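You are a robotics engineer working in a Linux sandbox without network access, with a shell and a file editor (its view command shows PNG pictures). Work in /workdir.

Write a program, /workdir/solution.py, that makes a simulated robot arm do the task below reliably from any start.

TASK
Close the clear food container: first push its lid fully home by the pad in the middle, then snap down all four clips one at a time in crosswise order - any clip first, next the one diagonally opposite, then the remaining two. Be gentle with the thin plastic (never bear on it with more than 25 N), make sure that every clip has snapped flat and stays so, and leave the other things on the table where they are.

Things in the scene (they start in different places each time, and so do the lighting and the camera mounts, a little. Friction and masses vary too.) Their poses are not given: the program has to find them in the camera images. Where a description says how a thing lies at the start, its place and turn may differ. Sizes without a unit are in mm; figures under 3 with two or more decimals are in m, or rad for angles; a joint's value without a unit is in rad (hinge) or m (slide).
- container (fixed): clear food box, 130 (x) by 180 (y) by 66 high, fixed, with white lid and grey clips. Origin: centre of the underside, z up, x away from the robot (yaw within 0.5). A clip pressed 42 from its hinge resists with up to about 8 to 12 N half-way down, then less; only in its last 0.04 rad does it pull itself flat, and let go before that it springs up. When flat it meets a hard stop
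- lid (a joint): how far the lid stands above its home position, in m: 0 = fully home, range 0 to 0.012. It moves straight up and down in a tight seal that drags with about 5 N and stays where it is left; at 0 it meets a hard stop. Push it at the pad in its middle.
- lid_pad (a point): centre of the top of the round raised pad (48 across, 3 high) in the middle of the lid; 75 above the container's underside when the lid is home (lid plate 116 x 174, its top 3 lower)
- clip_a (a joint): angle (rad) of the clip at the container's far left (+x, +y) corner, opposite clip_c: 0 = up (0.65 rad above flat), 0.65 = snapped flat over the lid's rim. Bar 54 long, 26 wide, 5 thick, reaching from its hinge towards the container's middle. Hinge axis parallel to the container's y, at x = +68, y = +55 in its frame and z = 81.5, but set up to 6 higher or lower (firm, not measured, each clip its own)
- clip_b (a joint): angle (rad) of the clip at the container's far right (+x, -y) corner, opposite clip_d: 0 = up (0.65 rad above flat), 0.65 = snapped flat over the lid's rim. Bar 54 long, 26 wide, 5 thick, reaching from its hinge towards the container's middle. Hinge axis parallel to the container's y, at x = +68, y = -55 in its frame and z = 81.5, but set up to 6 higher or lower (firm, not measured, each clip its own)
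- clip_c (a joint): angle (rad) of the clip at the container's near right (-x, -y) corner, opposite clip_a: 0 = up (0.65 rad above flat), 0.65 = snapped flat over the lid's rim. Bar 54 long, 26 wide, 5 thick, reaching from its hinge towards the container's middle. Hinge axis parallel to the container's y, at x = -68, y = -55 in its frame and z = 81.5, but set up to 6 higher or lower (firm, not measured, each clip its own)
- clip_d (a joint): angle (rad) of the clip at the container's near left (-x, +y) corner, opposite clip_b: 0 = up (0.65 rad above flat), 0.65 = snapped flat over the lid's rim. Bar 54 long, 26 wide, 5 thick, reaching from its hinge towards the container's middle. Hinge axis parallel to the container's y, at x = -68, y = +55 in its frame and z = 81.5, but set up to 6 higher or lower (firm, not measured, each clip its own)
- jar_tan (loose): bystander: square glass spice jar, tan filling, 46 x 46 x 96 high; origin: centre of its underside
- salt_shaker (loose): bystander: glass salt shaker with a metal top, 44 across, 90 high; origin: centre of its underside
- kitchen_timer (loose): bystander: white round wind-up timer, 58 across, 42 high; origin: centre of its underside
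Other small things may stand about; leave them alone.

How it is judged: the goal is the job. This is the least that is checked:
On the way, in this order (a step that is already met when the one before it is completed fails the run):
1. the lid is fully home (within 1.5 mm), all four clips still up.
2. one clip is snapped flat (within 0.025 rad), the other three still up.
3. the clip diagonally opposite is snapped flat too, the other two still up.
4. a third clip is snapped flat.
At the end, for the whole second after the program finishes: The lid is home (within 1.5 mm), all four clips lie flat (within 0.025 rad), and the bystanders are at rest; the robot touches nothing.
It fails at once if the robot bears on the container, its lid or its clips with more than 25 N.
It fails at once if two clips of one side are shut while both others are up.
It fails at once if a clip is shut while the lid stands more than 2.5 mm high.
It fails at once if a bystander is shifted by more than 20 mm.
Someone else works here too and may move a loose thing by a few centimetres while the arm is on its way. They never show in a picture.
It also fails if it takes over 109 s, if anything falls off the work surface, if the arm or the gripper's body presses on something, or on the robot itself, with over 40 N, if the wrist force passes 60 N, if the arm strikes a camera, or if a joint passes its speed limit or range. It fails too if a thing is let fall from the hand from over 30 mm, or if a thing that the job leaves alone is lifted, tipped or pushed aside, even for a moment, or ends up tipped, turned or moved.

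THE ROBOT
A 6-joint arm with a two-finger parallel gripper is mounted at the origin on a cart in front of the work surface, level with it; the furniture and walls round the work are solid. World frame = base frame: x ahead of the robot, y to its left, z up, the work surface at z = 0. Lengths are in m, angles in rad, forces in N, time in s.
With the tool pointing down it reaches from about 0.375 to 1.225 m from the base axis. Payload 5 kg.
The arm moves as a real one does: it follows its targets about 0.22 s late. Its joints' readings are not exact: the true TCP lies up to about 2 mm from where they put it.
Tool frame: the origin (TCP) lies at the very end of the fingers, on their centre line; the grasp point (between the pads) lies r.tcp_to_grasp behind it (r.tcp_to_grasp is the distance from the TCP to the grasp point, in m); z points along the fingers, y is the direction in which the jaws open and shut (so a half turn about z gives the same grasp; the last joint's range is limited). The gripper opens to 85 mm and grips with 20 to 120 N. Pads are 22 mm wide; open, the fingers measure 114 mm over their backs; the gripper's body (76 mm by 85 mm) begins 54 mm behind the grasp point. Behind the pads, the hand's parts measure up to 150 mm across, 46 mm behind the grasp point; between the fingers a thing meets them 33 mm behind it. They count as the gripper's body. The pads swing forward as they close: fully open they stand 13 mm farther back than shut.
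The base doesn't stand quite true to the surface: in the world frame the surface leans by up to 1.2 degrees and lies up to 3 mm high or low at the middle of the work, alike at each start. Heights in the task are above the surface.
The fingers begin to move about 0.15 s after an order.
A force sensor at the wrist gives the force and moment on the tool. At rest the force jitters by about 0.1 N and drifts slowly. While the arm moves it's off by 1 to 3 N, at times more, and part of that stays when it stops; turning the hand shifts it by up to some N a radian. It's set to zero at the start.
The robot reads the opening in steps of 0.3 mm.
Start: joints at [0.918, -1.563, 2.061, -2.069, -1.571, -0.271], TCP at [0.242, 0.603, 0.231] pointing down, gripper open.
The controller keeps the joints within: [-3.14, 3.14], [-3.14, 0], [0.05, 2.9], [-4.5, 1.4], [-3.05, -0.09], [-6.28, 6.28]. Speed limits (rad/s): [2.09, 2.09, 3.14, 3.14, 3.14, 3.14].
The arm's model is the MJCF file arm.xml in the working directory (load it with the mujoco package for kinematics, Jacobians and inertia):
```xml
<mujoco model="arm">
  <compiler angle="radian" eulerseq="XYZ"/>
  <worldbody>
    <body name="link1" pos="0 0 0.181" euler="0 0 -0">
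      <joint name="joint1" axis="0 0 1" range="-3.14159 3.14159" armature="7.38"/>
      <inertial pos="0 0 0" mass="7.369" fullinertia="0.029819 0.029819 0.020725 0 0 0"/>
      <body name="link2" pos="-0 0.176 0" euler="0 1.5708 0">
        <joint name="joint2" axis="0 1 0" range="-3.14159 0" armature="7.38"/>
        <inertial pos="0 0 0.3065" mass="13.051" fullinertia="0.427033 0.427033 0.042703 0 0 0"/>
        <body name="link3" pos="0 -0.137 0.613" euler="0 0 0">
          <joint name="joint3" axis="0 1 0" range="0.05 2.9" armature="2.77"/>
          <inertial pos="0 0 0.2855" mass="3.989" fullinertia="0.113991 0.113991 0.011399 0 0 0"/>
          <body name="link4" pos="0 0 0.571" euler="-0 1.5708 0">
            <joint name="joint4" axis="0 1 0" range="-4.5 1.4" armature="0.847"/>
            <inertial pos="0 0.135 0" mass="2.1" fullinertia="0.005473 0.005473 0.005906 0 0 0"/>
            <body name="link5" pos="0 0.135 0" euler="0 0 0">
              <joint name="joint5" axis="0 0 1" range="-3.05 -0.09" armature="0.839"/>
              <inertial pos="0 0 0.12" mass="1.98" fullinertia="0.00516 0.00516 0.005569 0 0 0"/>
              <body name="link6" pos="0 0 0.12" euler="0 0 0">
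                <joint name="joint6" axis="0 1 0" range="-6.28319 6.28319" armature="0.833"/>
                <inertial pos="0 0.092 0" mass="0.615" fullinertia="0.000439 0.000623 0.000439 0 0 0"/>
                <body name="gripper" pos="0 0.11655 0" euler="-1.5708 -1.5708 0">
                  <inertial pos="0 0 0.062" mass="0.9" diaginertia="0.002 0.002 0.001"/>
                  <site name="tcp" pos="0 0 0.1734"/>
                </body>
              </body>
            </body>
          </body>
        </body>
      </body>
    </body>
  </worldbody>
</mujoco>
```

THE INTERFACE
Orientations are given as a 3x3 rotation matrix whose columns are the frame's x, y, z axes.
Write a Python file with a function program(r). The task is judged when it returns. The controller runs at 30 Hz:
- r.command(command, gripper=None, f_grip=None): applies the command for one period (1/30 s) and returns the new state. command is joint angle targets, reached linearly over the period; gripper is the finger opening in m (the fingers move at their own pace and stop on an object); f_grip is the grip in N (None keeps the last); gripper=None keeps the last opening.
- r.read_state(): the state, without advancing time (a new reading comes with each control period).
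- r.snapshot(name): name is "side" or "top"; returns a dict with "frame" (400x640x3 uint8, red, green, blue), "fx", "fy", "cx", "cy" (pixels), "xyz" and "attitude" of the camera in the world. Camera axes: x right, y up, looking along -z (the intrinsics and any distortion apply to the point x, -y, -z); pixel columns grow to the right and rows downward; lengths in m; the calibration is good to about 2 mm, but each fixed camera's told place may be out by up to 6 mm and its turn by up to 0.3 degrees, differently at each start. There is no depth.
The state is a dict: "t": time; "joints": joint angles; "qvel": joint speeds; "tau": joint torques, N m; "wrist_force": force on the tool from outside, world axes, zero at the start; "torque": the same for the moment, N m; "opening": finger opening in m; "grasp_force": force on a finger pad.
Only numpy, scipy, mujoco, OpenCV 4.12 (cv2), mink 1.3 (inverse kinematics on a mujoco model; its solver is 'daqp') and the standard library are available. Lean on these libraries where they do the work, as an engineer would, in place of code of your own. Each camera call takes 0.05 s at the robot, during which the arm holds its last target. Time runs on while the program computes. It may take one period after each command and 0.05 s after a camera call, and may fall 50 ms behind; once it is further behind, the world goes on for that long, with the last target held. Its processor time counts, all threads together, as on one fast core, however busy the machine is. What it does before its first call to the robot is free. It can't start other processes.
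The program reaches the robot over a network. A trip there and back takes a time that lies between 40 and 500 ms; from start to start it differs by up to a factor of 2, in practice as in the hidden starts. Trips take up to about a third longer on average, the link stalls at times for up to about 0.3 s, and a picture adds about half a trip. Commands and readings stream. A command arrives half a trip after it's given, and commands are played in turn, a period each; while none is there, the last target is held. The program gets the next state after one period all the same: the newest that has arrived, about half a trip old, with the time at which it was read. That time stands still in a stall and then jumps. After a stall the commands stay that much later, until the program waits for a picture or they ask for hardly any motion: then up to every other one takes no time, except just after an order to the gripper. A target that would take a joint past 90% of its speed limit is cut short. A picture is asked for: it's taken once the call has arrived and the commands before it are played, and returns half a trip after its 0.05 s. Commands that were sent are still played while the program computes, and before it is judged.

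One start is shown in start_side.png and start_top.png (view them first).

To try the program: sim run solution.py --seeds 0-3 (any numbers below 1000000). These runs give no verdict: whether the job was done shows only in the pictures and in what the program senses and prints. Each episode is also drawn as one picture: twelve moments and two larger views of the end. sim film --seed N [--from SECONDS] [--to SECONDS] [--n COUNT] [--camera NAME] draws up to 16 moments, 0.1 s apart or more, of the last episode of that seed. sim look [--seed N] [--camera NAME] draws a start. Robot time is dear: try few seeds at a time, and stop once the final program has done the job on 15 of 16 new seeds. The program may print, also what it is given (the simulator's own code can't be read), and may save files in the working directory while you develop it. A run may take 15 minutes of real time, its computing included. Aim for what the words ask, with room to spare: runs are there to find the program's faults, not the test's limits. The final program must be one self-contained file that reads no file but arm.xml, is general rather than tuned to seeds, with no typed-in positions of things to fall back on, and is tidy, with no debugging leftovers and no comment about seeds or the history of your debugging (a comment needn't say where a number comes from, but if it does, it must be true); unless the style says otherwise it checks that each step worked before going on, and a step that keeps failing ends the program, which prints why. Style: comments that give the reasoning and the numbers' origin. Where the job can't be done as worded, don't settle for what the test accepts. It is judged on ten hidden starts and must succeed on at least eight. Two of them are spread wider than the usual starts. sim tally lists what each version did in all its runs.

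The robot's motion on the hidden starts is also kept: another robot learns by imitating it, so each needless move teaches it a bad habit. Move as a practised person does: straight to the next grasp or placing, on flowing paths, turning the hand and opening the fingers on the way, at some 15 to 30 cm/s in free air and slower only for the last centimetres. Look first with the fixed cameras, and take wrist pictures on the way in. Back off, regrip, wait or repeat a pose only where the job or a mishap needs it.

View /workdir/start_side.png

View /workdir/start_top.png

```bash
cd /workdir; ls -la; sim --help; nproc; python -c "import matplotlib; print('mpl')"
```

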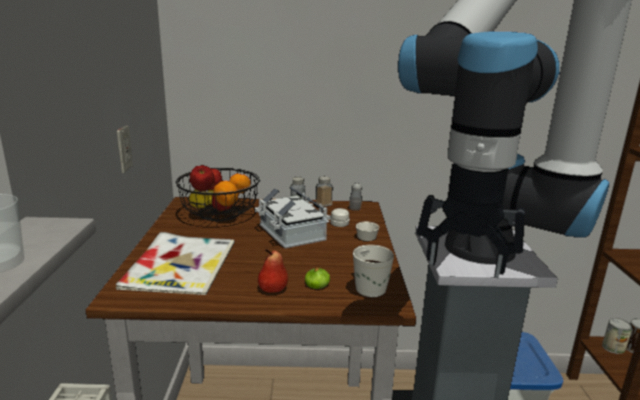

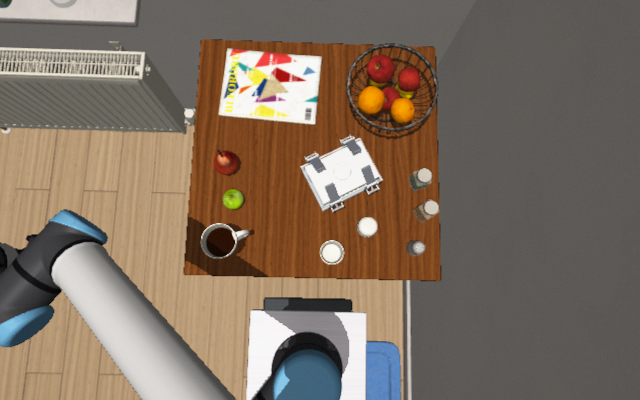

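```text
total 704
drwxr-xr-x  3 agent agent   4096 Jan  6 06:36 .
drwxr-xr-x 23 root  root    4096 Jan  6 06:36 ..
-rw-r--r--  1 agent agent   1916 Jan  1  1970 arm.xml
drwxr-xr-x  2 agent agent   4096 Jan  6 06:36 pics
-rw-r--r--  1 agent agent 344981 Jan  1  1970 start_side.png
-rw-r--r--  1 agent agent 355973 Jan  1  1970 start_top.png
usage: sim [-h] {run,look,film,tally} ...

positional arguments:
  {run,look,film,tally}

options:
  -h, --help            show this help message and exit
4
Traceback (most recent call last):
  File "<string>", line 1, in <module>
    import matplotlib; print('mpl')
    ^^^^^^^^^^^^^^^^^
ModuleNotFoundError: No module named 'matplotlib'
```

```bash
cd /workdir; sim run --help; sim look --help; sim film --help; mkdir -p data
cat > grab.py <<'E'
import pickle, time, numpy as np, os
def program(r):
    s=r.read_state(); print(s, r.tcp_to_grasp, [a for a in dir(r) if not a.startswith('_')])
    d={}
    for n in ('top','side','top2'):
        d[n]=r.snapshot(n.rstrip('2')); print(n,{k:v for k,v in d[n].items() if k!='frame'}, r.read_state()['t'])
    pickle.dump(d,open('data/s_%d.pkl'%time.time_ns(),'wb'))
E
sim run grab.py --seeds 0-5; ls data pics
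```

```text
usage: sim run [-h] [--seeds SEEDS] [--film] program

positional arguments:
  program

options:
  -h, --help     show this help message and exit
  --seeds SEEDS
  --film
usage: sim look [-h] [--seed SEED] [--camera CAMERA]

options:
  -h, --help       show this help message and exit
  --seed SEED
  --camera CAMERA
usage: sim film [-h] [--seed SEED] [--from START] [--to STOP] [--n N]
                [--camera CAMERA]

options:
  -h, --help       show this help message and exit
  --seed SEED
  --from START
  --to STOP
  --n N
  --camera CAMERA
seed 0: ran (2.25 s)
  peaks (forces smoothed over 0.04 s; joint_speed as a share of its limit): {'wrist_N': 0.02, 'joint_speed': 0.0}
  printed:
    {'t': 0.0, 'joints': array([ 0.91799533, -1.56330254,  2.06120948, -2.06879832, -1.57080049,
           -0.27101238]), 'qvel': array([ 0.00040701, -0.00016394, -0.00219807,  0.00040468, -0.00166392,
           -0.00034112]), 'tau': array([ 4.63887199e-01, -4.33101527e+01, -4.10504599e+01, -4.14400055e+00,
           -2.59324402e-02,  2.65478262e-02]), 'wrist_force': array([0., 0., 0.]), 'torque': array([-6.04332893e-05, -8.50315688e-04,  5.14364803e-04]), 'grasp_force': 0.0, 'opening': 0.085544} 0.0187 ['MotionError', 'command', 'read_state', 'snapshot', 'tcp_to_grasp']
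    top {'fx': 482.29156351470203, 'fy': 482.29156351470203, 'cx': 317.92251051759695, 'cy': 194.80404858775364, 'xyz': array([ 0.21087362, -0.01279165,  1.36408421]), 'attitude': array([[-0.00462732,  0.97837787, -0.20677361],
           [-0.99989352, -0.00738864, -0.0125841 ],
           [-0.01383979,  0.20669336,  0.97830788]])} 0.2167
    side {'fx': 497.8592645159871, 'fy': 497.8592645159871, 'cx': 314.9494525563162, 'cy': 207.1693799120053, 'xyz': array([0.4310815 , 1.24958805, 0.59860699]), 'attitude': array([[-0.99963816, -0.0120847 , -0.02403133],
           [-0.01765611, -0.3792119 ,  0.92514139],
           [-0.02029302,  0.92523094,  0.37886132]])} 0.5333
    top2 {'fx': 482.29156351470203, 'fy': 482.29156351470203, 'cx': 317.92251051759695, 'cy': 194.80404858775364, 'xyz': array([ 0.21087362, -0.01279165,  1.36408421]), 'attitude': array([[-0.00462732,  0.97837787, -0.20677361],
           [-0.99989352, -0.00738864, -0.0125841 ],
           [-0.01383979,  0.20669336,  0.97830788]])} 0.8583
seed 1: ran (1.96 s)
  peaks (forces smoothed over 0.04 s; joint_speed as a share of its limit): {'wrist_N': 0.02, 'joint_speed': 0.0}
  printed:
    {'t': 0.0, 'joints': array([ 0.91800123, -1.56329714,  2.06120125, -2.06880419, -1.57079883,
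           -0.27099678]), 'qvel': array([-2.03555335e-04,  2.66463788e-04, -2.06785041e-03,  7.35395680e-04,
            3.50823659e-05,  4.29264194e-04]), 'tau': array([  0.47830529, -43.39733883, -41.01755276,  -4.13412662,
             0.04753895,   0.06186821]), 'wrist_force': array([0., 0., 0.]), 'torque': array([0.00985564, 0.00657005, 0.00371371]), 'grasp_force': 0.0, 'opening': 0.085544} 0.0187 ['MotionError', 'command', 'read_state', 'snapshot', 'tcp_to_grasp']
    top {'fx': 482.29156351470203, 'fy': 482.29156351470203, 'cx': 317.92251051759695, 'cy': 194.80404858775364, 'xyz': array([ 0.21068321, -0.02341478,  1.35944139]), 'attitude': array([[-0.01899611,  0.98297769, -0.18274028],
           [-0.99975286, -0.02078595, -0.00788395],
           [-0.01154817,  0.18254535,  0.98312961]])} 0.1583
    side {'fx': 497.8592645159871, 'fy': 497.8592645159871, 'cx': 314.9494525563162, 'cy': 207.1693799120053, 'xyz': array([0.44849344, 1.25423516, 0.62200874]), 'attitude': array([[-0.99988355, -0.01278549, -0.00833121],
           [-0.00258086, -0.39639663,  0.91807573],
           [-0.01504051,  0.91799033,  0.39631747]])} 0.3917
    top2 {'fx': 482.29156351470203, 'fy': 482.29156351470203, 'cx': 317.92251051759695, 'cy': 194.80404858775364, 'xyz': array([ 0.21068321, -0.02341478,  1.35944139]), 'attitude': array([[-0.01899611,  0.98297769, -0.18274028],
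           [-0.99975286, -0.02078595, -0.00788395],
           [-0.01154817,  0.18254535,  0.98312961]])} 0.6083
seed 2: ran (2.04 s)
  peaks (forces smoothed over 0.04 s; joint_speed as a share of its limit): {'wrist_N': 0.02, 'joint_speed': 0.0}
  printed:
    {'t': 0.0, 'joints': array([ 0.91800916, -1.56329694,  2.06120505, -2.06879887, -1.57080524,
           -0.27099205]), 'qvel': array([-0.00031366, -0.00028479, -0.00075243,  0.0010907 , -0.00039273,
           -0.00099034]), 'tau': array([ 4.64126049e-01, -4.34559463e+01, -4.10530582e+01, -4.14532600e+00,
           -1.98994535e-02, -4.79406145e-02]), 'wrist_force': array([0., 0., 0.]), 'torque': array([-0.0001513 ,  0.00143181,  0.00107972]), 'grasp_force': 0.0, 'opening': 0.085544} 0.0187 ['MotionError', 'command', 'read_state', 'snapshot', 'tcp_to_grasp']
    top {'fx': 482.29156351470203, 'fy': 482.29156351470203, 'cx': 317.92251051759695, 'cy': 194.80404858775364, 'xyz': array([ 0.19674485, -0.03136455,  1.38809484]), 'attitude': array([[-0.02880944,  0.97898223, -0.20190047],
           [-0.99930887, -0.0329545 , -0.01719831],
           [-0.02349037,  0.20126546,  0.97925503]])} 0.25
    side {'fx': 497.8592645159871, 'fy': 497.8592645159871, 'cx': 314.9494525563162, 'cy': 207.1693799120053, 'xyz': array([0.45360856, 1.24925541, 0.61705892]), 'attitude': array([[-0.9994363 , -0.02253997, -0.02488025],
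           [-0.0140154 , -0.39330094,  0.91930296],
           [-0.03050648,  0.91913346,  0.39276333]])} 0.4667
    top2 {'fx': 482.29156351470203, 'fy': 482.29156351470203, 'cx': 317.92251051759695, 'cy': 194.80404858775364, 'xyz': array([ 0.19674485, -0.03136455,  1.38809484]), 'attitude': array([[-0.02880944,  0.97898223, -0.20190047],
           [-0.99930887, -0.0329545 , -0.01719831],
           [-0.02349037,  0.20126546,  0.97925503]])} 0.6833
seed 3: ran (2.09 s)
  peaks (forces smoothed over 0.04 s; joint_speed as a share of its limit): {'wrist_N': 0.02, 'joint_speed': 0.0}
  printed:
    {'t': 0.0, 'joints': array([ 0.91800345, -1.563298  ,  2.06119916, -2.06879954, -1.57079089,
           -0.27099989]), 'qvel': array([-0.00045906,  0.00055197, -0.00121727,  0.00126646, -0.00110214,
           -0.000783  ]), 'tau': array([ 4.08478081e-01, -4.35544127e+01, -4.10680369e+01, -4.07073337e+00,
            1.14753665e-02, -9.58200382e-03]), 'wrist_force': array([0., 0., 0.]), 'torque': array([-0.0077588 ,  0.00121524,  0.00591473]), 'grasp_force': 0.0, 'opening': 0.085544} 0.0187 ['MotionError', 'command', 'read_state', 'snapshot', 'tcp_to_grasp']
    top {'fx': 482.29156351470203, 'fy': 482.29156351470203, 'cx': 317.92251051759695, 'cy': 194.80404858775364, 'xyz': array([ 0.21203194, -0.0317163 ,  1.38311763]), 'attitude': array([[-0.01220836,  0.98177561, -0.1896513 ],
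           [-0.99972613, -0.01577138, -0.0172893 ],
           [-0.01996527,  0.18938829,  0.98169927]])} 0.1917
    side {'fx': 497.8592645159871, 'fy': 497.8592645159871, 'cx': 314.9494525563162, 'cy': 207.1693799120053, 'xyz': array([0.43058608, 1.24684903, 0.61355106]), 'attitude': array([[-0.99896147,  0.03221439, -0.03222119],
           [-0.04235541, -0.39593957,  0.91729923],
           [ 0.01679259,  0.91771133,  0.39689284]])} 0.4667
    top2 {'fx': 482.29156351470203, 'fy': 482.29156351470203, 'cx': 317.92251051759695, 'cy': 194.80404858775364, 'xyz': array([ 0.21203194, -0.0317163 ,  1.38311763]), 'attitude': array([[-0.01220836,  0.98177561, -0.1896513 ],
           [-0.99972613, -0.01577138, -0.0172893 ],
           [-0.01996527,  0.18938829,  0.98169927]])} 0.725
seed 4: ran (2.39 s)
  peaks (forces smoothed over 0.04 s; joint_speed as a share of its limit): {'wrist_N': 0.03, 'joint_speed': 0.0}
  printed:
    {'t': 0.0, 'joints': array([ 0.91800262, -1.56329689,  2.06120338, -2.06879481, -1.5707976 ,
           -0.27100029]), 'qvel': array([-0.000131  ,  0.0003199 , -0.00156503,  0.00037803, -0.00133523,
           -0.0001311 ]), 'tau': array([ 4.52530842e-01, -4.35075336e+01, -4.10683348e+01, -4.11895951e+00,
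           -7.93602135e-02, -3.64308393e-02]), 'wrist_force': array([0., 0., 0.]), 'torque': array([ 0.00137635, -0.00257423,  0.01204615]), 'grasp_force': 0.0, 'opening': 0.085544} 0.0187 ['MotionError', 'command', 'read_state', 'snapshot', 'tcp_to_grasp']
    top {'fx': 482.29156351470203, 'fy': 482.29156351470203, 'cx': 317.92251051759695, 'cy': 194.80404858775364, 'xyz': array([ 0.2128982 , -0.02515768,  1.3560291 ]), 'attitude': array([[-0.07403799,  0.97523475, -0.20841199],
           [-0.99703147, -0.07681565, -0.00525443],
           [-0.02113361,  0.20740428,  0.97802701]])} 0.275
    side {'fx': 497.8592645159871, 'fy': 497.8592645159871, 'cx': 314.9494525563162, 'cy': 207.1693799120053, 'xyz': array([0.43750668, 1.2554977 , 0.62250923]), 'attitude': array([[-0.99889278,  0.03311632, -0.0334143 ],
           [-0.04357584, -0.38362381,  0.92246079],
           [ 0.01772999,  0.92289549,  0.38464213]])} 0.6
    top2 {'fx': 482.29156351470203, 'fy': 482.29156351470203, 'cx': 317.92251051759695, 'cy': 194.80404858775364, 'xyz': array([ 0.2128982 , -0.02515768,  1.3560291 ]), 'attitude': array([[-0.07403799,  0.97523475, -0.20841199],
           [-0.99703147, -0.07681565, -0.00525443],
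           [-0.02113361,  0.20740428,  0.97802701]])} 0.9917
seed 5: ran (2.4 s)
  peaks (forces smoothed over 0.04 s; joint_speed as a share of its limit): {'wrist_N': 0.03, 'joint_speed': 0.0}
  printed:
    {'t': 0.0, 'joints': array([ 0.91800389, -1.56330314,  2.06120185, -2.06880853, -1.57079648,
           -0.2710077 ]), 'qvel': array([ 2.05408880e-04,  1.04263731e-03, -1.74434037e-03, -1.58953448e-05,
           -6.55605505e-04, -3.55005259e-04]), 'tau': array([ 4.59107430e-01, -4.36293916e+01, -4.11349298e+01, -4.08831477e+00,
           -9.72051636e-02,  3.09068666e-02]), 'wrist_force': array([0., 0., 0.]), 'torque': array([-0.01159311, -0.00407742, -0.00098905]), 'grasp_force': 0.0, 'opening': 0.085544} 0.0187 ['MotionError', 'command', 'read_state', 'snapshot', 'tcp_to_grasp']
    top {'fx': 482.29156351470203, 'fy': 482.29156351470203, 'cx': 317.92251051759695, 'cy': 194.80404858775364, 'xyz': array([ 0.18709861, -0.0254154 ,  1.38584892]), 'attitude': array([[-0.0372385 ,  0.97618959, -0.2136988 ],
           [-0.99913518, -0.04032935, -0.01012081],
           [-0.01849816,  0.2131371 ,  0.97684717]])} 0.4333
    side {'fx': 497.8592645159871, 'fy': 497.8592645159871, 'cx': 314.9494525563162, 'cy': 207.1693799120053, 'xyz': array([0.45955275, 1.24425041, 0.60782028]), 'attitude': array([[-0.99960077, -0.02782525, -0.00490479],
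           [ 0.00652913, -0.39638171,  0.91806258],
           [-0.02748949,  0.91766404,  0.39640514]])} 0.725
    top2 {'fx': 482.29156351470203, 'fy': 482.29156351470203, 'cx': 317.92251051759695, 'cy': 194.80404858775364, 'xyz': array([ 0.18709861, -0.0254154 ,  1.38584892]), 'attitude': array([[-0.0372385 ,  0.97618959, -0.2136988 ],
           [-0.99913518, -0.04032935, -0.01012081],
           [-0.01849816,  0.2131371 ,  0.97684717]])} 1.0083
6 run
data:
s_1799217406061344656.pkl
s_1799217406119890113.pkl
s_1799217406227681626.pkl
s_1799217406867292908.pkl
s_1799217412491392703.pkl
s_1799217412545586820.pkl

pics:
```

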